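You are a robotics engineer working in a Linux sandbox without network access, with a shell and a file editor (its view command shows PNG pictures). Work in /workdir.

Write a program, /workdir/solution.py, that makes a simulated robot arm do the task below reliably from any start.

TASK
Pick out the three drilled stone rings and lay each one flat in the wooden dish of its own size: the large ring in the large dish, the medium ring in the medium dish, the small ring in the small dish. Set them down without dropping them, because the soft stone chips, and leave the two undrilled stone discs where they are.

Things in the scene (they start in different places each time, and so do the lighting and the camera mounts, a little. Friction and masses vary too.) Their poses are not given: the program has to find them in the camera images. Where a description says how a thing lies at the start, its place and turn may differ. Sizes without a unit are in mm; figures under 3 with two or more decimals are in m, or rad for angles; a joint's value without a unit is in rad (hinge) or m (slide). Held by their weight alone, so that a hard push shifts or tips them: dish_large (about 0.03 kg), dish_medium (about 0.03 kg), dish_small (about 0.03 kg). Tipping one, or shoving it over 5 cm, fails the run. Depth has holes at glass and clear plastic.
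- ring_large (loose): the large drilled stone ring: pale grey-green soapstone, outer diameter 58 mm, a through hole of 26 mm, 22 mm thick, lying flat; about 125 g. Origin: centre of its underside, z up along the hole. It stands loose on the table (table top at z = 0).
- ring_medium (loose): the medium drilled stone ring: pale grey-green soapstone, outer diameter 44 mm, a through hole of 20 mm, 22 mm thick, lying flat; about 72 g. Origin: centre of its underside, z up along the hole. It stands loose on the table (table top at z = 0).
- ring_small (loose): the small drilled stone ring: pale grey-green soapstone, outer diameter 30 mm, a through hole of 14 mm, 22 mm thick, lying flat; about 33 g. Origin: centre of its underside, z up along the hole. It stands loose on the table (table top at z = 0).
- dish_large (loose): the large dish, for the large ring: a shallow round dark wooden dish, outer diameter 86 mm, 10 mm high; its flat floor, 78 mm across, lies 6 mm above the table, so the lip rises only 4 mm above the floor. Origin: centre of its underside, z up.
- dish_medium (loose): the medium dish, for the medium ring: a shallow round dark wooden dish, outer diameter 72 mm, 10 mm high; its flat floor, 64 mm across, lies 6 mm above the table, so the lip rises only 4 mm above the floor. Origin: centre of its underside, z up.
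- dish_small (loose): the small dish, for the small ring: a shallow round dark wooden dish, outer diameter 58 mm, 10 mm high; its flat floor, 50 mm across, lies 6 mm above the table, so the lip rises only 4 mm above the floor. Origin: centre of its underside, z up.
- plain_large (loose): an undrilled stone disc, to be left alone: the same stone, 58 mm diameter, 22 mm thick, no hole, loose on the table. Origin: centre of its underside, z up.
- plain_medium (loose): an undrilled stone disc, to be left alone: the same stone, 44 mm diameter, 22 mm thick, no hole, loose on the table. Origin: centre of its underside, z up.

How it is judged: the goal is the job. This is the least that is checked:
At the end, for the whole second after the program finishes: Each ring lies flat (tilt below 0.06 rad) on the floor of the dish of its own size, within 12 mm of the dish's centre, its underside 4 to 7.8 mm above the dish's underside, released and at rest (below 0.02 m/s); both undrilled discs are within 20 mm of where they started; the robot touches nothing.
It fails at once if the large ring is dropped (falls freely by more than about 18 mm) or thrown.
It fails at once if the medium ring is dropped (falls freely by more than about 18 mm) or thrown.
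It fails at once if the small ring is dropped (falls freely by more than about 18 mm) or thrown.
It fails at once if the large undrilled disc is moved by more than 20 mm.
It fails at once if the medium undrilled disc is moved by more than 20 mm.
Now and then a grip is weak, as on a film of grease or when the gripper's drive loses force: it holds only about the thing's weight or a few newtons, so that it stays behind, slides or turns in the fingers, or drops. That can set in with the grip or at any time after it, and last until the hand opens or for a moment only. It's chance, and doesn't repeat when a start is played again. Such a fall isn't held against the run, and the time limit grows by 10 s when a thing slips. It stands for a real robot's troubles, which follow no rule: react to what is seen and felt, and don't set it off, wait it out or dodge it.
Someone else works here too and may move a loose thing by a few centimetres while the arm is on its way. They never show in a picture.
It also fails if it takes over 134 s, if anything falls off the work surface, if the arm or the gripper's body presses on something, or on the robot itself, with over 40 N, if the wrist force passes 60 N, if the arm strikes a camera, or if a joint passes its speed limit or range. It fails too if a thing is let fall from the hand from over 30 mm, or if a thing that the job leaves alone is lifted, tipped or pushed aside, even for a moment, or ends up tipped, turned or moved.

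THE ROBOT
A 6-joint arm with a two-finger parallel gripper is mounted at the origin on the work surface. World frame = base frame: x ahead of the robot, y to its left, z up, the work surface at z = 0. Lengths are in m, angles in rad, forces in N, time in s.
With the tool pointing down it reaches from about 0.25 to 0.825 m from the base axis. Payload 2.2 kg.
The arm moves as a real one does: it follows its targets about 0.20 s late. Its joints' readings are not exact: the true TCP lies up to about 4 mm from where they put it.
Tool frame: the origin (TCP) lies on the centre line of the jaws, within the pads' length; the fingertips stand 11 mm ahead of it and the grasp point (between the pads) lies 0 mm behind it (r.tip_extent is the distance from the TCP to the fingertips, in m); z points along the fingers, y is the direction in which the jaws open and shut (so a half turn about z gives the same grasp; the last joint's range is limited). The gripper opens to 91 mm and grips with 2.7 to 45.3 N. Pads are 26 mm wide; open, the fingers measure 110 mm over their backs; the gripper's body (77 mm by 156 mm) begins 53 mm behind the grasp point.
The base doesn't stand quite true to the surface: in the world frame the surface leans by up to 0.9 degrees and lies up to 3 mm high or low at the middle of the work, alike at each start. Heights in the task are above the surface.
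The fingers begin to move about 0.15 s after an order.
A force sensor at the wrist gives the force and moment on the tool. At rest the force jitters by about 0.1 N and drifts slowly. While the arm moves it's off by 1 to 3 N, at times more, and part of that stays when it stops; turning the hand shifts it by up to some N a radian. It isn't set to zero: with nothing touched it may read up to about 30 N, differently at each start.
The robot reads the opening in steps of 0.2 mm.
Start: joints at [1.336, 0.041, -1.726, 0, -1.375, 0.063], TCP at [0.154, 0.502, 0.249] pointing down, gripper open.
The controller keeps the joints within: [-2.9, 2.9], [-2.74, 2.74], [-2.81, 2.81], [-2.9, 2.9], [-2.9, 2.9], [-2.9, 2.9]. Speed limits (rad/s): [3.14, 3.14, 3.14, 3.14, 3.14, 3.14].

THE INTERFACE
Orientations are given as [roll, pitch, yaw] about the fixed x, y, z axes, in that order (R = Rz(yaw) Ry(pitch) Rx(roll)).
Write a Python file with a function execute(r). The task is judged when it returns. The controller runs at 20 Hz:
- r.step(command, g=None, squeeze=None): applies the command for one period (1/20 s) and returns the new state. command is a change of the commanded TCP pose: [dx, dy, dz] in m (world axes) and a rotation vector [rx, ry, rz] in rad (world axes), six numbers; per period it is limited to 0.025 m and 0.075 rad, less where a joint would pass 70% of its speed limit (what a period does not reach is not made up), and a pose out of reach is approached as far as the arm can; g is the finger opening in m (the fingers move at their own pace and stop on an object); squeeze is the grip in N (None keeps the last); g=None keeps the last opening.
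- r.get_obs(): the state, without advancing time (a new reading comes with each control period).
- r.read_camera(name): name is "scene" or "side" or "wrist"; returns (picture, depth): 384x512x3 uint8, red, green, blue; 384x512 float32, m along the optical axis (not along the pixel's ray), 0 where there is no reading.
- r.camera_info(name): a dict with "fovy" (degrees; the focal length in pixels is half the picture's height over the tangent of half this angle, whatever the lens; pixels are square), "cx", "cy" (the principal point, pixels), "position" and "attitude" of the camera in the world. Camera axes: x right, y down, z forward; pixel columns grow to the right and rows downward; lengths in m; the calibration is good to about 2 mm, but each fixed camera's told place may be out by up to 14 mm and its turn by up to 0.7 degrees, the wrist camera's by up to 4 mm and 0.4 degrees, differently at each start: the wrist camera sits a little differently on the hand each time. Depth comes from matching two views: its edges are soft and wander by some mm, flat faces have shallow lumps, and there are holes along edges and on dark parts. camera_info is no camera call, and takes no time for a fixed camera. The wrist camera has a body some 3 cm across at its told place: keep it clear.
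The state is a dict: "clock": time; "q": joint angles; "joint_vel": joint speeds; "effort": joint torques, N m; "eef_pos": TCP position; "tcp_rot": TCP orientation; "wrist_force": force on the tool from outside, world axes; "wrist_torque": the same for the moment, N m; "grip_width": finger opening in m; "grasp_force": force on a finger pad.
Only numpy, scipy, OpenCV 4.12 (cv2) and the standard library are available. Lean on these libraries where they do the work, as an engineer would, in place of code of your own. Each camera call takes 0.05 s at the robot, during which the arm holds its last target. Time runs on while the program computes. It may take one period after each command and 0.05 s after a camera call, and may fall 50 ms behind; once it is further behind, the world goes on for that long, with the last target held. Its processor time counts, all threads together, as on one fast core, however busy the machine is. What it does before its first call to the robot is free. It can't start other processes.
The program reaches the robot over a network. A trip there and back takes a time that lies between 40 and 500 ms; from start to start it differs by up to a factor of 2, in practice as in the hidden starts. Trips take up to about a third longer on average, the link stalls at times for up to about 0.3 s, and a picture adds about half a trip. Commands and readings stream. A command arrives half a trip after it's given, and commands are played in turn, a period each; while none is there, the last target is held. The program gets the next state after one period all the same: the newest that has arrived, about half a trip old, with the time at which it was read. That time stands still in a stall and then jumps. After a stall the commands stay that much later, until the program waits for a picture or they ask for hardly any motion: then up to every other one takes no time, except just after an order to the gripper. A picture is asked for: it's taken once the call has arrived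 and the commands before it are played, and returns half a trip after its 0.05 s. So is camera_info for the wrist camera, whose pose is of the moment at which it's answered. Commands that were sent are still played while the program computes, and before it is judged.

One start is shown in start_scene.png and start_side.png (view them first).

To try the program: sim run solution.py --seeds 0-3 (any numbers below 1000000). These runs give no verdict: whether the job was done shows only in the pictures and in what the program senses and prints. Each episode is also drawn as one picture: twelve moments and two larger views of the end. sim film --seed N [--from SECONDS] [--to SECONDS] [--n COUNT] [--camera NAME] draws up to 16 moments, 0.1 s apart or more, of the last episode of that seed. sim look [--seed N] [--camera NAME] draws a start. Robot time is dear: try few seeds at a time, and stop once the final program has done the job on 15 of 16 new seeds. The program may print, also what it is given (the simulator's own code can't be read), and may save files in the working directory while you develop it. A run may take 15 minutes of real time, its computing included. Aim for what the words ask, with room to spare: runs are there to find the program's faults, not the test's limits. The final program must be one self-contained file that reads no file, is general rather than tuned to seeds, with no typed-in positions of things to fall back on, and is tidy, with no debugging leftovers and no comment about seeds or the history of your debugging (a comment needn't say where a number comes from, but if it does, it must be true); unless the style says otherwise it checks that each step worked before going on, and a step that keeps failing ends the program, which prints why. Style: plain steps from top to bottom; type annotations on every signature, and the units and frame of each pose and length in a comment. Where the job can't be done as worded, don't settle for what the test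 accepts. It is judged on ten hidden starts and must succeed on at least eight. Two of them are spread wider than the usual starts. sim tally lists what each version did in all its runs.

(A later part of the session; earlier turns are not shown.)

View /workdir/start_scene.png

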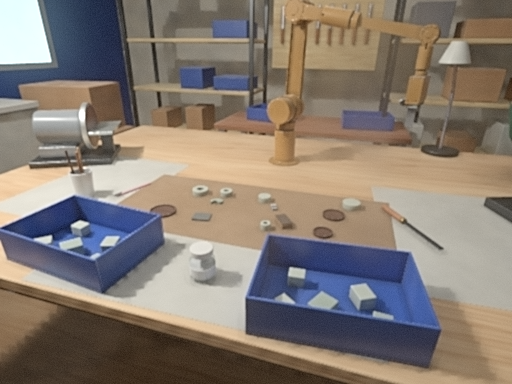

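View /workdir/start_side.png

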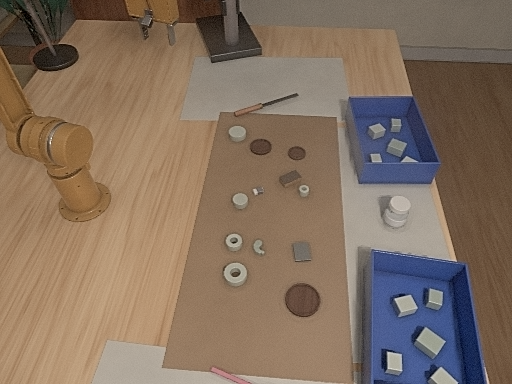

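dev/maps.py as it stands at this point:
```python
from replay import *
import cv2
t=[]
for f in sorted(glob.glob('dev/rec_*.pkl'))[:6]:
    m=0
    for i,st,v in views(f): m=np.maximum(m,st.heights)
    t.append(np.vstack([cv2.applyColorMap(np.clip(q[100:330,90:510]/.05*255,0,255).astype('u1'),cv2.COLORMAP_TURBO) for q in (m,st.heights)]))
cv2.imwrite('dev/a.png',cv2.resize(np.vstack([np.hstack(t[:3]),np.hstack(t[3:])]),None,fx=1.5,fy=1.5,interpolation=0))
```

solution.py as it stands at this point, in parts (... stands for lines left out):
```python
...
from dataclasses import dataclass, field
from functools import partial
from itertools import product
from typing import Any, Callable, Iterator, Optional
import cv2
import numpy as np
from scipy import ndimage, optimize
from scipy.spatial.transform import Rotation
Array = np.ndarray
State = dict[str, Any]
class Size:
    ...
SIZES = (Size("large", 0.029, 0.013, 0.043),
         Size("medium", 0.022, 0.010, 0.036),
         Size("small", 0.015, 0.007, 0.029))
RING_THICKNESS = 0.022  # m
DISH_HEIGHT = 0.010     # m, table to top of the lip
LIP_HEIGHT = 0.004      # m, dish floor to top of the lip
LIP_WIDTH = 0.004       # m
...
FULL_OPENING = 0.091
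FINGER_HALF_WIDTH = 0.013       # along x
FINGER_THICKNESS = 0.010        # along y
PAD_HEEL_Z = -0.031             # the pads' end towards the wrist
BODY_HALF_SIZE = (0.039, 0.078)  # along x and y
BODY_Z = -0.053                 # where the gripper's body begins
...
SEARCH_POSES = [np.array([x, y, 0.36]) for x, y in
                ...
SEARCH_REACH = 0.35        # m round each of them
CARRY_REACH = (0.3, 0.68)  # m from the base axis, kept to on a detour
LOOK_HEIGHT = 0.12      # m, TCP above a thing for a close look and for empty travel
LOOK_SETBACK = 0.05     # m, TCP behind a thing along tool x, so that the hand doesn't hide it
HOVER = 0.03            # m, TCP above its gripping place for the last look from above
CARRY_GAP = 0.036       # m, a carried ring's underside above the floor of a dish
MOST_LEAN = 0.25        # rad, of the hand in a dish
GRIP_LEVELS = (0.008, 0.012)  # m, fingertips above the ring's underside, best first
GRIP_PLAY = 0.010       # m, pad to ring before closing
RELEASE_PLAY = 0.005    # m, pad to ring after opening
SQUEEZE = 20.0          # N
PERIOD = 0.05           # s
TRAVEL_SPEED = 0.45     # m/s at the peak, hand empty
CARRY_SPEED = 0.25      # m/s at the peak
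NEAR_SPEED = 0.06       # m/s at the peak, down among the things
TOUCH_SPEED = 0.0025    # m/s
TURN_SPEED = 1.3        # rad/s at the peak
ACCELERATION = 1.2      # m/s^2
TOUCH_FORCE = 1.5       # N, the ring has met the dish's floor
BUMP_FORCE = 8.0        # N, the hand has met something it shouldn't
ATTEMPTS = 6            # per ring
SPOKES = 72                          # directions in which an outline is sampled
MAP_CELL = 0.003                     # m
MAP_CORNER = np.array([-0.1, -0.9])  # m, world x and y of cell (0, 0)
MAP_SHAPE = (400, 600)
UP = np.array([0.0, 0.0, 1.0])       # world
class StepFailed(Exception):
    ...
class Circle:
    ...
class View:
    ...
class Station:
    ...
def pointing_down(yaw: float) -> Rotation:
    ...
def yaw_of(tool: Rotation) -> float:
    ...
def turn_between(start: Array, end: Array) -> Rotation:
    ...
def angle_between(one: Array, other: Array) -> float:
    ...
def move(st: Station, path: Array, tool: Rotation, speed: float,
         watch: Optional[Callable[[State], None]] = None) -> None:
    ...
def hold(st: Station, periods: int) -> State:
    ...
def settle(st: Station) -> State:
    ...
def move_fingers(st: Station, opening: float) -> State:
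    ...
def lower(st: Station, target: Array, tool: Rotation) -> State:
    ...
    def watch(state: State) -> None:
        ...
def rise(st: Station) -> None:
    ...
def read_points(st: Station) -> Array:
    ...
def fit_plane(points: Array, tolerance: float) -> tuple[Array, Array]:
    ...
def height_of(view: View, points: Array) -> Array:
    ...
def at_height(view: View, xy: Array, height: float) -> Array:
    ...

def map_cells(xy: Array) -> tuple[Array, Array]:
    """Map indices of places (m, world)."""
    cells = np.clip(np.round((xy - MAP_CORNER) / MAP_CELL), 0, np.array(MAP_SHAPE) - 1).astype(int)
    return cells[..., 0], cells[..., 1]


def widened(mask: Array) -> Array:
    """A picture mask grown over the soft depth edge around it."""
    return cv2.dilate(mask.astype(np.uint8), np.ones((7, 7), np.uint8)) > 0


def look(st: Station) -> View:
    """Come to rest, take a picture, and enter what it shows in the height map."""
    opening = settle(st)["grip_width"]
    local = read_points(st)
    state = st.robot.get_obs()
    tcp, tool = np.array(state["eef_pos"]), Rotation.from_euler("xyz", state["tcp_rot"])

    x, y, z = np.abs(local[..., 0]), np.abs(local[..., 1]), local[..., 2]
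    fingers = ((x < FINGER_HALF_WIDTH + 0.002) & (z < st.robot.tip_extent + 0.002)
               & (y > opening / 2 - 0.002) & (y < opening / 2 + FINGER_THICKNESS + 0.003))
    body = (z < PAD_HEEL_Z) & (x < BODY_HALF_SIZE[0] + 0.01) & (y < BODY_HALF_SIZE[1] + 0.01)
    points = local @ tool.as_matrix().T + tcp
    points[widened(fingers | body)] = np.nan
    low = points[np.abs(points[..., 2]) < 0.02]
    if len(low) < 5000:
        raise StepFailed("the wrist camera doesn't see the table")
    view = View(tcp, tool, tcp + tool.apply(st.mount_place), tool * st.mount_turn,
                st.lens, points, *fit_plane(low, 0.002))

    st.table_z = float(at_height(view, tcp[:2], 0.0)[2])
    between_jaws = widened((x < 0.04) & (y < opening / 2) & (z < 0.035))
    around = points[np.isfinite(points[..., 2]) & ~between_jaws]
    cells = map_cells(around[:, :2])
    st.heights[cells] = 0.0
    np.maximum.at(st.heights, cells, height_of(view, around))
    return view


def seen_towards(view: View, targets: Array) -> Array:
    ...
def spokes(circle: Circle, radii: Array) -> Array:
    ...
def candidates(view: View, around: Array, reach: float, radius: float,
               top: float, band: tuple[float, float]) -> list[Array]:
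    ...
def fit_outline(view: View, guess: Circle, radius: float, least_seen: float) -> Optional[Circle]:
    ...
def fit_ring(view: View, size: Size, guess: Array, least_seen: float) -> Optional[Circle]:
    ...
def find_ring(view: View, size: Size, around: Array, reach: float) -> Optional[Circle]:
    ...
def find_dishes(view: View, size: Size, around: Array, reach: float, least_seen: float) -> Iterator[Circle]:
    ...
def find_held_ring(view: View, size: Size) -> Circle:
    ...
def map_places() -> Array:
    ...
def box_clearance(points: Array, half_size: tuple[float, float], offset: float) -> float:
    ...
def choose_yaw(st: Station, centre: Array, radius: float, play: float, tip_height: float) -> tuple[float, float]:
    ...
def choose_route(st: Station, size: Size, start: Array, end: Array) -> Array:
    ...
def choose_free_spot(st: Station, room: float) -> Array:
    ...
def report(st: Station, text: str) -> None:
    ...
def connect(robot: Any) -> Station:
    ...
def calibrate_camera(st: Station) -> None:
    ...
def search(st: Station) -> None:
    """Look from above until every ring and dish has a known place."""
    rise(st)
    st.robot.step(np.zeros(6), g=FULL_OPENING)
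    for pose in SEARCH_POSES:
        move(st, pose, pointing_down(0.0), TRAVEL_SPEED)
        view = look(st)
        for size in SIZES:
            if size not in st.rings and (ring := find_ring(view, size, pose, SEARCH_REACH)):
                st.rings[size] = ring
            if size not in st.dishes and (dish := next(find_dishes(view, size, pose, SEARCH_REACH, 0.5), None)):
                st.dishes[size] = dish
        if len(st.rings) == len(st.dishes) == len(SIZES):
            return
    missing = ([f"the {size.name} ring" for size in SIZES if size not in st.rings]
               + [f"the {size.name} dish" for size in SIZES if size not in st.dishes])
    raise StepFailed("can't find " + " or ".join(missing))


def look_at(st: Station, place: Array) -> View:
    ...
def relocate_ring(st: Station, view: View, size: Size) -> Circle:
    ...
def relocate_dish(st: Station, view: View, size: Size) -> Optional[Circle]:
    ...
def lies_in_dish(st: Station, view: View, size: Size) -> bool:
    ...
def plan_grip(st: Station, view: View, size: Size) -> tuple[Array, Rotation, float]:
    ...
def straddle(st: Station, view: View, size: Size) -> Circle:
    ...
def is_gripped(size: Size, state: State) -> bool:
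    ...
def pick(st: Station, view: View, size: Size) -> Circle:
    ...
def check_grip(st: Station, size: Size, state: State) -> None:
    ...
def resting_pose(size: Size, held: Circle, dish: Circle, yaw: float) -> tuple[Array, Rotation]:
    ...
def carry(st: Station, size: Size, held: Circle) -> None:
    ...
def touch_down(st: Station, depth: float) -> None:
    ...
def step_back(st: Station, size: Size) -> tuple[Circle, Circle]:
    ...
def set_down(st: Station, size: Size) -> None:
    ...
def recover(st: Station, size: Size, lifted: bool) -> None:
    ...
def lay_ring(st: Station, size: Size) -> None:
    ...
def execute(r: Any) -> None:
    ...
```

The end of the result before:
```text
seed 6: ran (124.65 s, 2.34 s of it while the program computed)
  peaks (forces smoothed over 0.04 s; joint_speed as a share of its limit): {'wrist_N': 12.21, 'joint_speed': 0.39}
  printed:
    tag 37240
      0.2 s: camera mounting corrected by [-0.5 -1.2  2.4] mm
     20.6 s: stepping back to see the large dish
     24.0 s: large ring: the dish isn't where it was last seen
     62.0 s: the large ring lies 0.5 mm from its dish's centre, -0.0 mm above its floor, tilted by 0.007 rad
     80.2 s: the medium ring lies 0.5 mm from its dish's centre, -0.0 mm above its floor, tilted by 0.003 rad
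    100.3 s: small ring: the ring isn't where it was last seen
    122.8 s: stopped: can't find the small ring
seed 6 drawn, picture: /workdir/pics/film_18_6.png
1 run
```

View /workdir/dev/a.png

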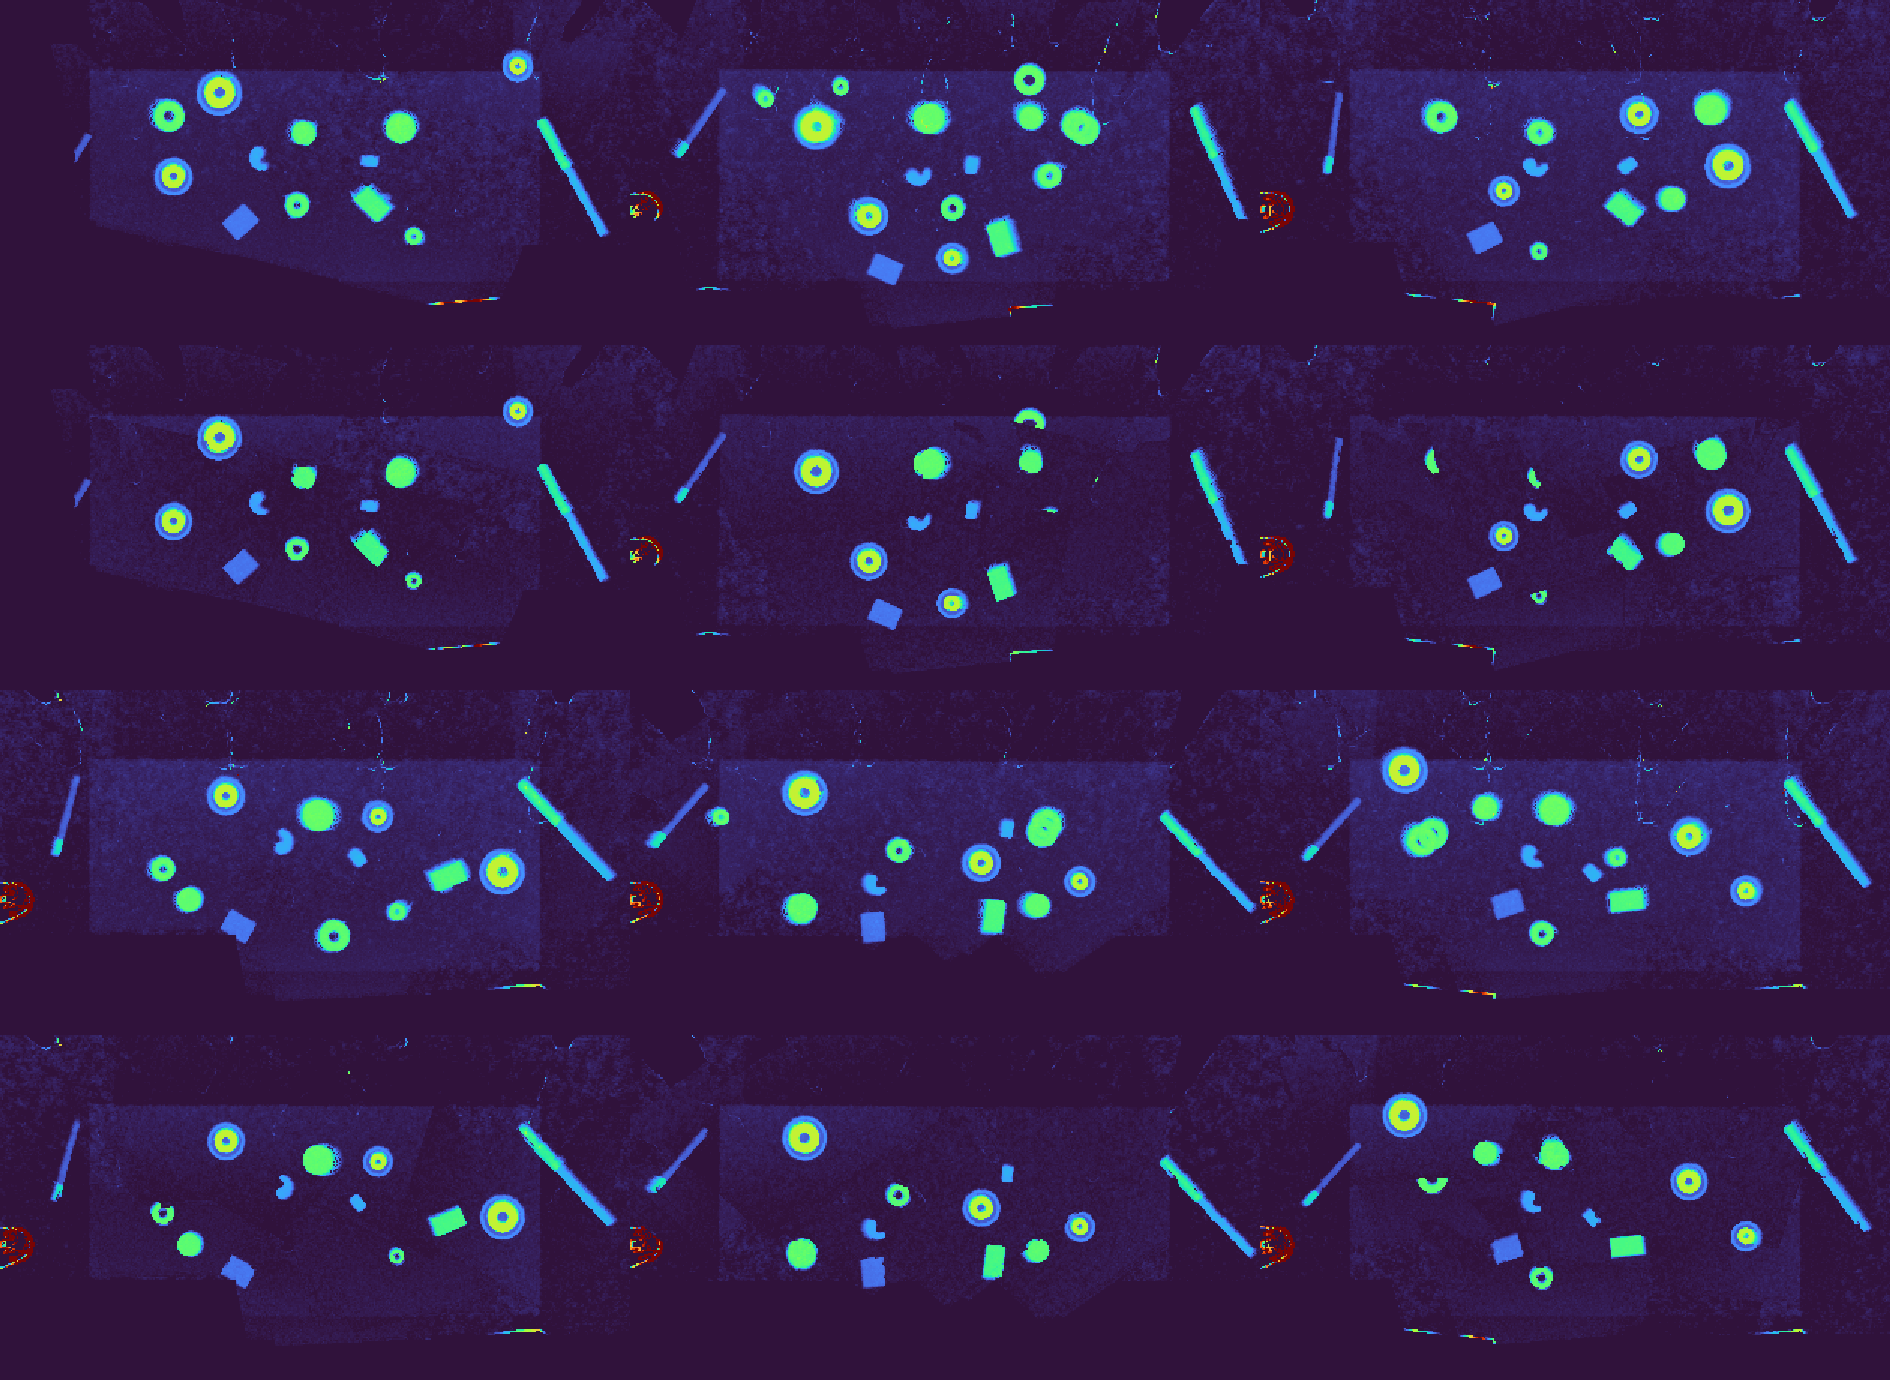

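```bash
cd /workdir; sim film --seed 6 --from 96.5 --to 100.3 --n 8 --camera wrist
```

View /workdir/pics/part_2_6.png

```text
picture: /workdir/pics/part_2_6.png
```

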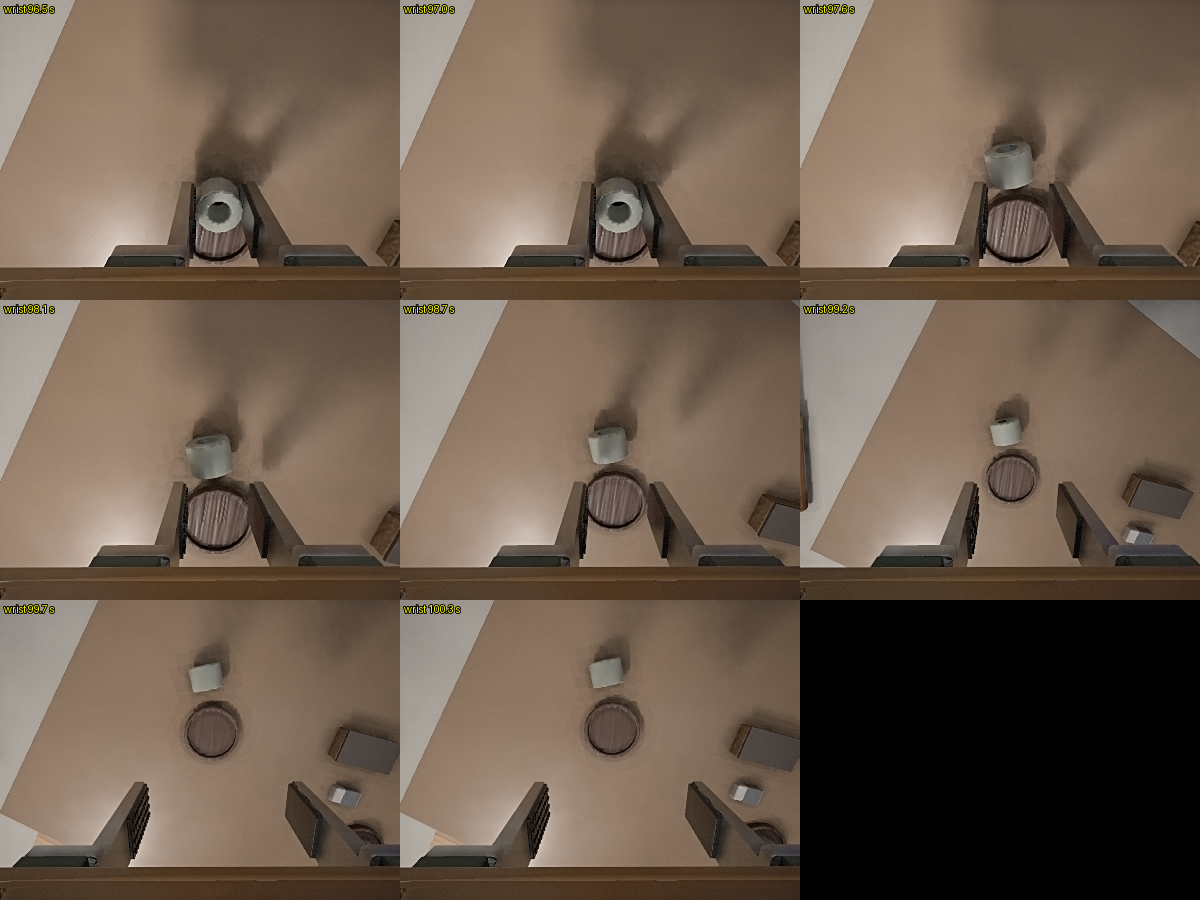

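```bash
cd /workdir; python3 - <<'E'
s=open('solution.py').read()
def rep(a,b):
    global s
    assert a in s,a
    s=s.replace(a,b)
rep('''def widened(mask: Array) -> Array:
    """A picture mask grown over the soft depth edge around it."""
    return cv2.dilate(mask.astype(np.uint8), np.ones((7, 7), np.uint8)) > 0''','''def widened(mask: Array, pixels: int) -> Array:
    """A picture mask grown by some pixels, over the soft depth edge around it."""
    return ndimage.maximum_filter(mask, 2 * pixels + 1)''')
rep("widened(fingers | body)","widened(fingers | body, 3)")
rep('''    between_jaws = widened((x < 0.04) & (y < opening / 2) & (z < 0.035))
    around = points[np.isfinite(points[..., 2]) & ~between_jaws]''','''    between_jaws = (x < 0.04) & (y < opening / 2) & (z < 0.035)
    around = points[np.isfinite(points[..., 2]) & ~widened(fingers | body | between_jaws, 8)]''')
rep('''f"the {size.name} ring" for size''','''f"the {size.name} ring lying face up" for size''')
open('solution.py','w').write(s)
E
python3 dev/maps.py; cat solution.py; wc solution.py; awk 'length>110' solution.py
```

View /workdir/dev/a.png

```text
"""Lay each drilled stone ring flat in the wooden dish of its own size.

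Everything is found in the wrist camera's depth picture. Lengths are in m,
angles in rad, forces in N and times in s. "World" is the robot's base frame.
"Tool" has its origin at the TCP, z along the fingers, y across the jaws and
x towards the wrist camera. A "height" is measured up from the table.
"""
from dataclasses import dataclass, field
from functools import partial
from itertools import product
from typing import Any, Callable, Iterator, Optional

import cv2
import numpy as np
from scipy import ndimage, optimize
from scipy.spatial.transform import Rotation

Array = np.ndarray
State = dict[str, Any]


@dataclass(frozen=True)
class Size:
    """A ring and the dish that belongs to it."""
    name: str
    ring_radius: float  # m, outside
    hole_radius: float  # m
    dish_radius: float  # m, outside


SIZES = (Size("large", 0.029, 0.013, 0.043),
         Size("medium", 0.022, 0.010, 0.036),
         Size("small", 0.015, 0.007, 0.029))
RING_THICKNESS = 0.022  # m
DISH_HEIGHT = 0.010     # m, table to top of the lip
LIP_HEIGHT = 0.004      # m, dish floor to top of the lip
LIP_WIDTH = 0.004       # m

# The hand, m, tool frame.
FULL_OPENING = 0.091
FINGER_HALF_WIDTH = 0.013       # along x
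FINGER_THICKNESS = 0.010        # along y
PAD_HEEL_Z = -0.031             # the pads' end towards the wrist
BODY_HALF_SIZE = (0.039, 0.078)  # along x and y
BODY_Z = -0.053                 # where the gripper's body begins

# Where the camera is sent to search the arm's reach, middle first: TCP, m, world.
SEARCH_POSES = [np.array([x, y, 0.36]) for x, y in
                ((0.44, 0.3), (0.58, 0.17), (0.58, -0.17), (0.44, -0.3), (0.44, 0.0),
                 (0.52, -0.42), (0.3, -0.38), (0.32, 0.0), (0.3, 0.38), (0.52, 0.42))]
SEARCH_REACH = 0.35        # m round each of them
CARRY_REACH = (0.3, 0.68)  # m from the base axis, kept to on a detour

LOOK_HEIGHT = 0.12      # m, TCP above a thing for a close look and for empty travel
LOOK_SETBACK = 0.05     # m, TCP behind a thing along tool x, so that the hand doesn't hide it
HOVER = 0.03            # m, TCP above its gripping place for the last look from above
CARRY_GAP = 0.036       # m, a carried ring's underside above the floor of a dish
MOST_LEAN = 0.25        # rad, of the hand in a dish
GRIP_LEVELS = (0.008, 0.012)  # m, fingertips above the ring's underside, best first
GRIP_PLAY = 0.010       # m, pad to ring before closing
RELEASE_PLAY = 0.005    # m, pad to ring after opening
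SQUEEZE = 20.0          # N

PERIOD = 0.05           # s
TRAVEL_SPEED = 0.45     # m/s at the peak, hand empty
CARRY_SPEED = 0.25      # m/s at the peak
NEAR_SPEED = 0.06       # m/s at the peak, down among the things
TOUCH_SPEED = 0.0025    # m/s
TURN_SPEED = 1.3        # rad/s at the peak
ACCELERATION = 1.2      # m/s^2
TOUCH_FORCE = 1.5       # N, the ring has met the dish's floor
BUMP_FORCE = 8.0        # N, the hand has met something it shouldn't
ATTEMPTS = 6            # per ring

SPOKES = 72                          # directions in which an outline is sampled
MAP_CELL = 0.003                     # m
MAP_CORNER = np.array([-0.1, -0.9])  # m, world x and y of cell (0, 0)
MAP_SHAPE = (400, 600)
UP = np.array([0.0, 0.0, 1.0])       # world


class StepFailed(Exception):
    """A step's check failed; the message says why."""


@dataclass
class Circle:
    """The top of a ring or of a dish's lip."""
    centre: Array  # m, world unless said otherwise
    normal: Array  # unit, out of the top, same frame


@dataclass
class View:
    """One depth picture from the wrist camera."""
    tcp: Array           # m, world
    tool: Rotation       # tool to world
    origin: Array        # m, world, the camera's place
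    camera: Rotation     # camera to world
    lens: Array          # 3x3 camera matrix, pixels
    points: Array        # rows x columns x 3, m, world; NaN on the hand or without a reading
    table_point: Array   # m, world
    table_normal: Array  # unit, world


@dataclass
class Station:
    """The robot and what has been learnt about its surroundings."""
    robot: Any
    tcp: Array             # m, world, where the commands sent so far lead
    tool: Rotation         # tool to world, likewise
    lens: Array            # 3x3 camera matrix, pixels
    mount_place: Array     # m, tool, the wrist camera's place
    mount_turn: Rotation   # camera to tool
    table_z: float = 0.0   # m, world, the table below the TCP at the last look
    rings: dict[Size, Circle] = field(default_factory=dict)   # as last seen
    dishes: dict[Size, Circle] = field(default_factory=dict)  # as last seen
    heights: Array = field(default_factory=lambda: np.zeros(MAP_SHAPE))  # m, per map cell


# ---------------------------------------------------------------- moving

def pointing_down(yaw: float) -> Rotation:
    """Tool to world, fingers down and tool x at yaw (rad, about world z)."""
    return Rotation.from_euler("xyz", [np.pi, 0.0, yaw])


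def yaw_of(tool: Rotation) -> float:
    """The heading of tool x (rad, about world z)."""
    ahead = tool.apply([1.0, 0.0, 0.0])
    return float(np.arctan2(ahead[1], ahead[0]))


def turn_between(start: Array, end: Array) -> Rotation:
    """The shortest turn that takes one unit vector to another."""
    return Rotation.align_vectors([end], [start])[0]


def angle_between(one: Array, other: Array) -> float:
    """The angle (rad) between two unit vectors."""
    return float(np.arccos(np.clip(one @ other, -1.0, 1.0)))


def move(st: Station, path: Array, tool: Rotation, speed: float,
         watch: Optional[Callable[[State], None]] = None) -> None:
    """Send the TCP smoothly to a point or along points (m, world), turning to tool.

    speed is the peak in m/s; watch sees each state and may raise StepFailed.
    """
    path = np.vstack([st.tcp, path])
    run = np.r_[0.0, np.cumsum(np.linalg.norm(np.diff(path, axis=0), axis=1))]
    turn = (tool * st.tool.inv()).as_rotvec()
    duration = max(1.5 * run[-1] / speed, 1.5 * np.linalg.norm(turn) / TURN_SPEED,
                   np.sqrt(6.0 * run[-1] / ACCELERATION), 2 * PERIOD)
    phase = np.linspace(0.0, 1.0, int(np.ceil(duration / PERIOD)) + 1)
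    share = 3 * phase**2 - 2 * phase**3
    for done, gain in zip(share[1:], np.diff(share)):
        point = np.array([np.interp(done * run[-1], run, axis) for axis in path.T])
        state = st.robot.step(np.r_[point - st.tcp, turn * gain])
        st.tcp, st.tool = point, Rotation.from_rotvec(turn * gain) * st.tool
        if watch:
            watch(state)


def hold(st: Station, periods: int) -> State:
    """Keep the target for some control periods."""
    for _ in range(periods):
        state = st.robot.step(np.zeros(6))
    return state


def settle(st: Station) -> State:
    """Wait until the arm is at rest, and count further moves from where it stands."""
    hold(st, 5)
    st.robot.camera_info("wrist")  # answered only after all commands have been played
    for _ in range(40):
        state = hold(st, 1)
        if np.abs(state["joint_vel"]).max() < 0.008:
            break
    st.tcp, st.tool = np.array(state["eef_pos"]), Rotation.from_euler("xyz", state["tcp_rot"])
    return state


def move_fingers(st: Station, opening: float) -> State:
    """Order an opening (m) and wait until the fingers have stopped."""
    st.robot.step(np.zeros(6), g=opening, squeeze=SQUEEZE)
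    hold(st, 5)
    st.robot.camera_info("wrist")
    earlier = st.robot.get_obs()
    for _ in range(25):
        state = hold(st, 2)
        if state["clock"] - earlier["clock"] > 1.5 * PERIOD:
            if abs(state["grip_width"] - earlier["grip_width"]) < 0.0003:
                break
            earlier = state
    return state


def lower(st: Station, target: Array, tool: Rotation) -> State:
    """From rest, go slowly down to target (m, world); back off on meeting anything."""
    start, resting = st.tcp, st.robot.get_obs()["wrist_force"][2]

    def watch(state: State) -> None:
        if state["wrist_force"][2] - resting > BUMP_FORCE:
            move(st, start, st.tool, CARRY_SPEED)
            raise StepFailed("met something on the way down")

    move(st, target, tool, NEAR_SPEED, watch)
    state = settle(st)
    watch(state)
    return state


def rise(st: Station) -> None:
    """Take the empty hand straight up, slowly at first so that it doesn't swing sideways."""
    if st.tcp[2] < 0.045:
        move(st, st.tcp + 0.02 * UP, st.tool, NEAR_SPEED)
    if st.tcp[2] < LOOK_HEIGHT - 0.02:
        move(st, np.r_[st.tcp[:2], LOOK_HEIGHT], st.tool, CARRY_SPEED)


# ---------------------------------------------------------------- seeing

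def read_points(st: Station) -> Array:
    """A wrist picture as points (rows x columns x 3, m, tool); NaN without a reading."""
    depth = st.robot.read_camera("wrist")[1]
    gap, nearest = ndimage.distance_transform_edt(depth == 0, return_indices=True)
    depth = cv2.medianBlur(depth[tuple(nearest)], 3)
    depth[gap > 3] = np.nan
    rows, columns = np.indices(depth.shape)
    pixels = np.dstack([columns, rows, np.ones(depth.shape)]) * depth[..., None]
    return pixels @ (st.mount_turn.as_matrix() @ np.linalg.inv(st.lens)).T + st.mount_place


def fit_plane(points: Array, tolerance: float) -> tuple[Array, Array]:
    """Point (m) and upward normal of the plane that holds most points, within tolerance (m)."""
    points = points[::max(1, len(points) // 1500)]
    first, second, third = points[np.random.default_rng(0).integers(len(points), size=(3, 80))]
    normals = np.cross(second - first, third - first)
    lengths = np.linalg.norm(normals, axis=1)
    inliers = np.abs(points @ normals.T - np.sum(first * normals, axis=1)) < tolerance * lengths
    chosen = inliers[:, inliers.sum(axis=0).argmax()]
    for _ in range(3):
        point = points[chosen].mean(axis=0)
        normal = np.linalg.svd(points[chosen] - point, full_matrices=False)[2][2]
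        chosen = np.abs((points - point) @ normal) < tolerance
    return point, normal * np.sign(normal[2])


def height_of(view: View, points: Array) -> Array:
    """Heights (m) of points (m, world)."""
    return (points - view.table_point) @ view.table_normal


def at_height(view: View, xy: Array, height: float) -> Array:
    """Points (m, world) over xy (m, world) at a height (m)."""
    slope = view.table_normal[:2] / view.table_normal[2]
    z = view.table_point[2] - (xy - view.table_point[:2]) @ slope + height
    return np.concatenate([xy, z[..., None]], axis=-1)


def map_cells(xy: Array) -> tuple[Array, Array]:
    """Map indices of places (m, world)."""
    cells = np.clip(np.round((xy - MAP_CORNER) / MAP_CELL), 0, np.array(MAP_SHAPE) - 1).astype(int)
    return cells[..., 0], cells[..., 1]


def widened(mask: Array, pixels: int) -> Array:
    """A picture mask grown by some pixels, over the soft depth edge around it."""
    return ndimage.maximum_filter(mask, 2 * pixels + 1)


def look(st: Station) -> View:
    """Come to rest, take a picture, and enter what it shows in the height map."""
    opening = settle(st)["grip_width"]
    local = read_points(st)
    state = st.robot.get_obs()
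    tcp, tool = np.array(state["eef_pos"]), Rotation.from_euler("xyz", state["tcp_rot"])

    x, y, z = np.abs(local[..., 0]), np.abs(local[..., 1]), local[..., 2]
    fingers = ((x < FINGER_HALF_WIDTH + 0.002) & (z < st.robot.tip_extent + 0.002)
               & (y > opening / 2 - 0.002) & (y < opening / 2 + FINGER_THICKNESS + 0.003))
    body = (z < PAD_HEEL_Z) & (x < BODY_HALF_SIZE[0] + 0.01) & (y < BODY_HALF_SIZE[1] + 0.01)
    points = local @ tool.as_matrix().T + tcp
    points[widened(fingers | body, 3)] = np.nan
    low = points[np.abs(points[..., 2]) < 0.02]
    if len(low) < 5000:
        raise StepFailed("the wrist camera doesn't see the table")
    view = View(tcp, tool, tcp + tool.apply(st.mount_place), tool * st.mount_turn,
                st.lens, points, *fit_plane(low, 0.002))

    st.table_z = float(at_height(view, tcp[:2], 0.0)[2])
    between_jaws = (x < 0.04) & (y < opening / 2) & (z < 0.035)
    around = points[np.isfinite(points[..., 2]) & ~widened(fingers | body | between_jaws, 8)]
    cells = map_cells(around[:, :2])
    st.heights[cells] = 0.0
    np.maximum.at(st.heights, cells, height_of(view, around))
    return view


def seen_towards(view: View, targets: Array) -> Array:
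    """The points (m, world) that the camera sees in the direction of targets (m, world)."""
    rays = (targets - view.origin) @ view.camera.as_matrix() @ view.lens.T
    column, row = np.moveaxis(np.round(rays[..., :2] / rays[..., 2:]).astype(int), -1, 0)
    rows, columns = view.points.shape[:2]
    inside = (row >= 0) & (row < rows) & (column >= 0) & (column < columns)
    return np.where(inside[..., None], view.points[row * inside, column * inside], np.nan)


def spokes(circle: Circle, radii: Array) -> Array:
    """Points (SPOKES x radii x 3, m, world) in the circle's plane at radii (m) from its centre."""
    angles = np.linspace(0.0, 2 * np.pi, SPOKES, endpoint=False)
    level = np.c_[np.cos(angles), np.sin(angles), np.zeros(SPOKES)]
    return circle.centre + turn_between(UP, circle.normal).apply(level)[:, None] * radii[:, None]


def candidates(view: View, around: Array, reach: float, radius: float,
               top: float, band: tuple[float, float]) -> list[Array]:
    """Likely centres (m, world) of round things, best first.

    They lie within reach (m) of around (m, world), have this radius (m) and a
    top at about this height (m), and their heights fall within band (m).
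    """
    cell, rim = 0.002, 0.006  # m
    offsets = np.arange(-reach - radius - rim, reach + radius + rim, cell)
    grid = at_height(view, around[:2] + np.dstack(np.meshgrid(offsets, offsets)), top)
    heights = height_of(view, seen_towards(view, grid))
    evidence = ((heights > band[0]) & (heights < band[1])).astype(np.float32) - (heights <= band[0])

    half = int((radius + rim) / cell) + 1
    beyond = np.hypot(*np.mgrid[-half:half + 1, -half:half + 1]) * cell - radius
    inner, outer = (beyond > -rim) & (beyond < 0), (beyond > 0) & (beyond < rim)
    score = cv2.filter2D(evidence, -1, (inner / inner.sum() - outer / outer.sum()) / 2,
                         borderType=cv2.BORDER_CONSTANT)
    peaks = (score == ndimage.maximum_filter(score, 9)) & (score > 0.15)
    return list(grid[peaks][np.argsort(-score[peaks])][:6])


def fit_outline(view: View, guess: Circle, radius: float, least_seen: float) -> Optional[Circle]:
    """Centre a circle of this radius (m) on the edge where the guess's plane falls away.

    None unless the outline is such a circle and the share least_seen of it shows.
    """
    pixel = np.linalg.norm(guess.centre - view.origin) / view.lens[0, 0]  # m
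    radius -= pixel  # a soft depth edge starts to fall early
    radii = radius + np.arange(-0.007, 0.007, 0.0005)  # m
    plane = turn_between(UP, guess.normal).as_matrix()[:, :2]
< truncated lines 348-485 >
...axis=1).argmin()]


# ---------------------------------------------------------------- the steps

def report(st: Station, text: str) -> None:
    """Print a line with the robot's time."""
    print(f"{st.robot.get_obs()['clock']:5.1f} s: {text}")


def connect(robot: Any) -> Station:
    """Read the arm's pose and the wrist camera's told mounting."""
    info, state = robot.camera_info("wrist"), robot.get_obs()
    tcp, tool = np.array(state["eef_pos"]), Rotation.from_euler("xyz", state["tcp_rot"])
    focal = 192 / np.tan(np.radians(info["fovy"]) / 2)  # pixels
    lens = np.array([[focal, 0.0, info["cx"]], [0.0, focal, info["cy"]], [0.0, 0.0, 1.0]])
    return Station(robot, tcp, tool, lens, tool.inv().apply(info["position"] - tcp),
                   tool.inv() * Rotation.from_euler("xyz", info["attitude"]))


def calibrate_camera(st: Station) -> None:
    """Correct the camera's told place by where it sees the open fingers."""
    points = read_points(st).reshape(-1, 3)
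    x, y, z = points[(np.abs(points[:, 0]) < 0.02) & (np.abs(points[:, 2] + 0.02) < 0.02)].T
    faces = (np.abs(x) < 0.006) & (z > -0.024) & (np.abs(np.abs(y) - FULL_OPENING / 2) < 0.007)
    left, right = y[faces & (y < 0)], y[faces & (y > 0)]
    if min(len(left), len(right)) < 30:
        report(st, "the pads don't show in depth: keeping the camera's told place")
        return
    middle, half_gap = (np.median(right) + np.median(left)) / 2, (np.median(right) - np.median(left)) / 2
    behind_face = np.abs(y - middle) - half_gap
    front = x[(np.abs(behind_face - 0.006) < 0.002) & (z > -0.024)]
    heel = z[(np.abs(behind_face - 0.0016) < 0.0008) & (z < -0.024) & (np.abs(x) < 0.006)]
    if min(len(front), len(heel)) < 10:
        report(st, "the fingers' edges don't show in depth: keeping the camera's told place")
        return
    error = np.array([np.median(front) - FINGER_HALF_WIDTH, middle, np.median(heel) - PAD_HEEL_Z])  # m, tool
    st.mount_place = st.mount_place - error
    report(st, f"camera mounting corrected by {np.round(-1000 * error, 1)} mm")


def search(st: Station) -> None:
    """Look from above until every ring and dish has a known place."""
    rise(st)
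    st.robot.step(np.zeros(6), g=FULL_OPENING)
    for pose in SEARCH_POSES:
        move(st, pose, pointing_down(0.0), TRAVEL_SPEED)
        view = look(st)
        for size in SIZES:
            if size not in st.rings and (ring := find_ring(view, size, pose, SEARCH_REACH)):
                st.rings[size] = ring
            if size not in st.dishes and (dish := next(find_dishes(view, size, pose, SEARCH_REACH, 0.5), None)):
                st.dishes[size] = dish
        if len(st.rings) == len(st.dishes) == len(SIZES):
            return
    missing = ([f"the {size.name} ring lying face up" for size in SIZES if size not in st.rings]
               + [f"the {size.name} dish" for size in SIZES if size not in st.dishes])
    raise StepFailed("can't find " + " or ".join(missing))


def look_at(st: Station, place: Array) -> View:
    """Take a close look, hand empty, at a place (m, world)."""
    bearing = np.arctan2(place[1], place[0])
    tool = pointing_down(np.clip(yaw_of(st.tool), bearing - np.pi / 2, bearing + np.pi / 2))
    rise(st)
    st.robot.step(np.zeros(6), g=FULL_OPENING)
    move(st, np.r_[place[:2], LOOK_HEIGHT] - tool.apply([LOOK_SETBACK / 2, 0.0, 0.0]), tool, TRAVEL_SPEED)
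    return look(st)


def relocate_ring(st: Station, view: View, size: Size) -> Circle:
    """The ring, near where it was last seen; it counts as lost if it isn't there."""
    ring = find_ring(view, size, st.rings.pop(size).centre, 0.1)
    if ring is None:
        raise StepFailed("the ring isn't where it was last seen")
    st.rings[size] = ring
    return ring


def relocate_dish(st: Station, view: View, size: Size) -> Optional[Circle]:
    """The dish, near where it was last seen, even if the hand hides most of it."""
    last = st.dishes[size].centre
    others = [dish.centre for other, dish in st.dishes.items() if other != size]
    found = [dish for dish in find_dishes(view, size, last, 0.08, 0.2)
             if all(np.linalg.norm(dish.centre - other) > size.dish_radius + 0.01 for other in others)]
    if not found:
        return None
    st.dishes[size] = min(found, key=lambda dish: np.linalg.norm(dish.centre - last))
    return st.dishes[size]


def lies_in_dish(st: Station, view: View, size: Size) -> bool:
    """Whether the ring is seen lying flat and central on the floor of its dish."""
    ring = st.rings[size]
    if np.linalg.norm(ring.centre - st.dishes[size].centre) > 0.1:
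        return False
    dish = relocate_dish(st, view, size)
    if dish is None:
        return False
    off_centre = np.linalg.norm((ring.centre - dish.centre)[:2])               # m
    gap = ring.centre[2] - RING_THICKNESS - (dish.centre[2] - LIP_HEIGHT)      # m above the floor
    tilt = angle_between(ring.normal, dish.normal)                             # rad
    report(st, f"the {size.name} ring lies {1000 * off_centre:.1f} mm from its dish's centre, "
               f"{1000 * gap:.1f} mm above its floor, tilted by {tilt:.3f} rad")
    return bool(off_centre < 0.007 and abs(gap) < 0.002 and tilt < 0.045)


def plan_grip(st: Station, view: View, size: Size) -> tuple[Array, Rotation, float]:
    """TCP (m, world), tool to world and opening (m) for a grip that touches nothing else."""
    ring = st.rings[size]
    underside = float(height_of(view, ring.centre)) - RING_THICKNESS  # m, height
    tilted = angle_between(ring.normal, view.table_normal) > 0.06
    lean = turn_between(UP, ring.normal if tilted else view.table_normal)
    for least_clearance, play, level in product((0.005, 0.001), (GRIP_PLAY, GRIP_PLAY / 2), GRIP_LEVELS):
        yaw, clearance = choose_yaw(st, ring.centre, size.ring_radius, play, underside + level)
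        if clearance > least_clearance:
            tcp = ring.centre + lean.apply(UP) * (level + st.robot.tip_extent - RING_THICKNESS)
            return tcp, lean * pointing_down(yaw), 2 * (size.ring_radius + play)
    raise StepFailed("there is no room for the fingers beside the ring")


def straddle(st: Station, view: View, size: Size) -> Circle:
    """Bring the open fingers down round the ring; returns its top in the tool frame."""
    for _ in range(4):
        aim = st.rings[size].centre
        tcp, tool, opening = plan_grip(st, view, size)
        move(st, tcp + HOVER * UP, tool, CARRY_SPEED)
        view = look(st)
        shift = relocate_ring(st, view, size).centre - aim
        if np.linalg.norm(shift) < 0.005:
            break
    else:
        raise StepFailed("the ring keeps moving")

    move(st, tcp + shift - tool.apply([0.0, 0.0, HOVER - 0.005]), tool, NEAR_SPEED)
    move_fingers(st, opening)
    lower(st, tcp + shift, tool)
    between = find_held_ring(look(st), size)
    if np.linalg.norm(between.centre[:2]) > 0.005:
        raise StepFailed("the ring isn't midway between the fingers")
    return between


def is_gripped(size: Size, state: State) -> bool:
    """Whether the fingers stand as far apart as the ring is wide."""
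    return abs(state["grip_width"] - 2 * size.ring_radius) < 0.005


def pick(st: Station, view: View, size: Size) -> Circle:
    """Grip the ring and lift it just off its support; returns its top in the tool frame."""
    lying = straddle(st, view, size)
    if not is_gripped(size, move_fingers(st, 0.0)):
        raise StepFailed("the fingers didn't close on the ring")
    move(st, st.tcp + 0.008 * UP, st.tool, NEAR_SPEED)
    held = find_held_ring(look(st), size)
    if held.centre[2] - lying.centre[2] > 0.003:
        raise StepFailed("the ring slid in the fingers as it was lifted")
    return held


def check_grip(st: Station, size: Size, state: State) -> None:
    """Note where the carried ring is, and fail if it has left the fingers."""
    st.rings[size] = Circle(np.r_[state["eef_pos"][:2], RING_THICKNESS], UP)
    if not is_gripped(size, state):
        raise StepFailed("the ring slipped out of the fingers")


def resting_pose(size: Size, held: Circle, dish: Circle, yaw: float) -> tuple[Array, Rotation]:
    """TCP (m, world) and tool to world at which the held ring (tool frame) meets the dish's floor.

    The hand leans, within limits, to level a ring that has turned in the fingers.
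    """
    levelling = turn_between(pointing_down(yaw).apply(held.normal), dish.normal)
    left_over = max(levelling.magnitude() - MOST_LEAN, 0.0)  # rad
    tool = levelling ** (MOST_LEAN / (MOST_LEAN + left_over)) * pointing_down(yaw)
    top_above_floor = RING_THICKNESS * np.cos(left_over) + size.ring_radius * np.sin(left_over)
    return dish.centre + dish.normal * (top_above_floor - LIP_HEIGHT) - tool.apply(held.centre), tool


def carry(st: Station, size: Size, held: Circle) -> None:
    """Take the held ring (tool frame) to above where its dish was last seen."""
    dish = st.dishes[size]
    yaw, _ = choose_yaw(st, dish.centre, size.ring_radius, RELEASE_PLAY, DISH_HEIGHT + 0.003)
    rest, tool = resting_pose(size, held, dish, yaw)
    end = rest + CARRY_GAP * UP
    start = np.r_[st.tcp[:2], max(st.tcp[2], end[2])]
    route = choose_route(st, size, start, end)
    watch = partial(check_grip, st, size)
    move(st, start, st.tool, CARRY_SPEED / 2, watch)
    move(st, route, tool, CARRY_SPEED, watch)


def touch_down(st: Station, depth: float) -> None:
    """From rest, creep down by at most depth (m), until the held ring is borne from below."""
    resting = np.mean([hold(st, 1)["wrist_force"][2] for _ in range(3)])  # N
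    step = -TOUCH_SPEED * PERIOD * UP                                         # m, world
    for _ in range(int(depth / (TOUCH_SPEED * PERIOD))):
        state = st.robot.step(np.r_[step, np.zeros(3)])
        st.tcp = st.tcp + step
        if state["wrist_force"][2] - resting > TOUCH_FORCE:
            move(st, st.tcp - 4 * step, st.tool, NEAR_SPEED)  # take back the steps still under way
            return


def step_back(st: Station, size: Size) -> tuple[Circle, Circle]:
    """Look past the held ring for a dish that it hides; returns ring (tool frame) and dish (world)."""
    report(st, f"stepping back to see the {size.name} dish")
    watch = partial(check_grip, st, size)
    for setback, z in ((LOOK_SETBACK, 0.07), (1.5 * LOOK_SETBACK, 0.12)):  # m along tool x; m, world
        behind = (st.dishes[size].centre - st.tool.apply([setback, 0.0, 0.0]))[:2]
        behind = behind * max(1.0, CARRY_REACH[0] / np.linalg.norm(behind))
        move(st, np.r_[st.tcp[:2], z], st.tool, CARRY_SPEED / 2, watch)
        move(st, np.r_[behind, z], st.tool, CARRY_SPEED / 2, watch)
        view = look(st)
        watch(st.robot.get_obs())
        dish = relocate_dish(st, view, size)
        if dish is not None:
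            return find_held_ring(view, size), dish
    del st.dishes[size]
    raise StepFailed("the dish isn't where it was last seen")


def set_down(st: Station, size: Size) -> None:
    """Centre the ring over its dish in stages, lower it onto the floor, and let go."""
    yaw, watch = yaw_of(st.tool), partial(check_grip, st, size)
    for _ in range(6):
        view = look(st)
        watch(st.robot.get_obs())
        held, dish = find_held_ring(view, size), relocate_dish(st, view, size)
        if dish is None:
            held, dish = step_back(st, size)
        rest, tool = resting_pose(size, held, dish, yaw)
        off_centre, gap = np.linalg.norm((rest - st.tcp)[:2]), st.tcp[2] - rest[2]  # m
        if off_centre > (0.008 if gap > 0.014 else 0.004):
            move(st, st.tcp + max(CARRY_GAP - gap, 0.0) * UP, st.tool, NEAR_SPEED, watch)
            yaw, _ = choose_yaw(st, dish.centre, size.ring_radius, RELEASE_PLAY, DISH_HEIGHT + 0.003)
            rest, tool = resting_pose(size, held, dish, yaw)
            move(st, rest + CARRY_GAP * UP, tool, CARRY_SPEED / 2, watch)
        elif gap > 0.014:
            lower(st, rest + 0.008 * UP, tool)
        else:
            watch(lower(st, rest + 0.002 * UP, tool))
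            touch_down(st, 0.005)
            move_fingers(st, 2 * (size.ring_radius + RELEASE_PLAY))
            return
    raise StepFailed("can't line the ring up with its dish")


def recover(st: Station, size: Size, lifted: bool) -> None:
    """After a failed step, put down a ring that is still held, and rise.

    A ring that was lifted away goes to a free spot on the table, any other back where it lay.
    """
    state = settle(st)
    if is_gripped(size, state) or (state["grasp_force"] > 1.0 and state["grip_width"] > 0.01):
        resting_z = st.table_z + GRIP_LEVELS[0] + st.robot.tip_extent  # m, world, TCP
        if lifted:
            spot = choose_free_spot(st, size.ring_radius + 0.03)
            clear_z = max(st.tcp[2], resting_z + CARRY_GAP + 0.01)
            move(st, np.r_[st.tcp[:2], clear_z], st.tool, CARRY_SPEED / 2)
            move(st, np.r_[spot, clear_z], st.tool, CARRY_SPEED / 2)
            move(st, np.r_[spot, resting_z + 0.018], st.tool, NEAR_SPEED)
            st.rings[size] = Circle(np.r_[spot, RING_THICKNESS], UP)
            settle(st)
        touch_down(st, st.tcp[2] - resting_z + 0.004)
        move_fingers(st, 2 * (size.ring_radius + RELEASE_PLAY))
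    rise(st)


def lay_ring(st: Station, size: Size) -> None:
    """Pick, carry and set down one ring until it is seen to lie in its dish."""
    for attempt in range(ATTEMPTS + 1):
        if size not in st.rings or size not in st.dishes:
            search(st)
        lifted = False
        try:
            view = look_at(st, st.rings[size].centre)
            relocate_ring(st, view, size)
            if lies_in_dish(st, view, size):
                return
            if attempt < ATTEMPTS:
                held = pick(st, view, size)
                lifted = True
                carry(st, size, held)
                set_down(st, size)
        except StepFailed as failure:
            report(st, f"{size.name} ring: {failure}")
            recover(st, size, lifted)
    raise StepFailed(f"the {size.name} ring isn't in its dish after {ATTEMPTS} attempts")


def execute(r: Any) -> None:
    """Do the job with robot r."""
    st = connect(r)
    try:
        calibrate_camera(st)
        search(st)
        for size in SIZES:
            lay_ring(st, size)
        for size in reversed(SIZES[:-1]):  # these may have been disturbed in the meantime
            lay_ring(st, size)
        report(st, "done: all three rings lie in their dishes")
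    except StepFailed as failure:
        report(st, f"stopped: {failure}")
    rise(st)
    settle(st)
  790  4822 37650 solution.py
            yield Circle(at_height(view, dish.centre[:2], np.median(floor[fitting]) + LIP_HEIGHT), dish.normal)
def choose_yaw(st: Station, centre: Array, radius: float, play: float, tip_height: float) -> tuple[float, float]:
            if size not in st.dishes and (dish := next(find_dishes(view, size, pose, SEARCH_REACH, 0.5), None)):
```

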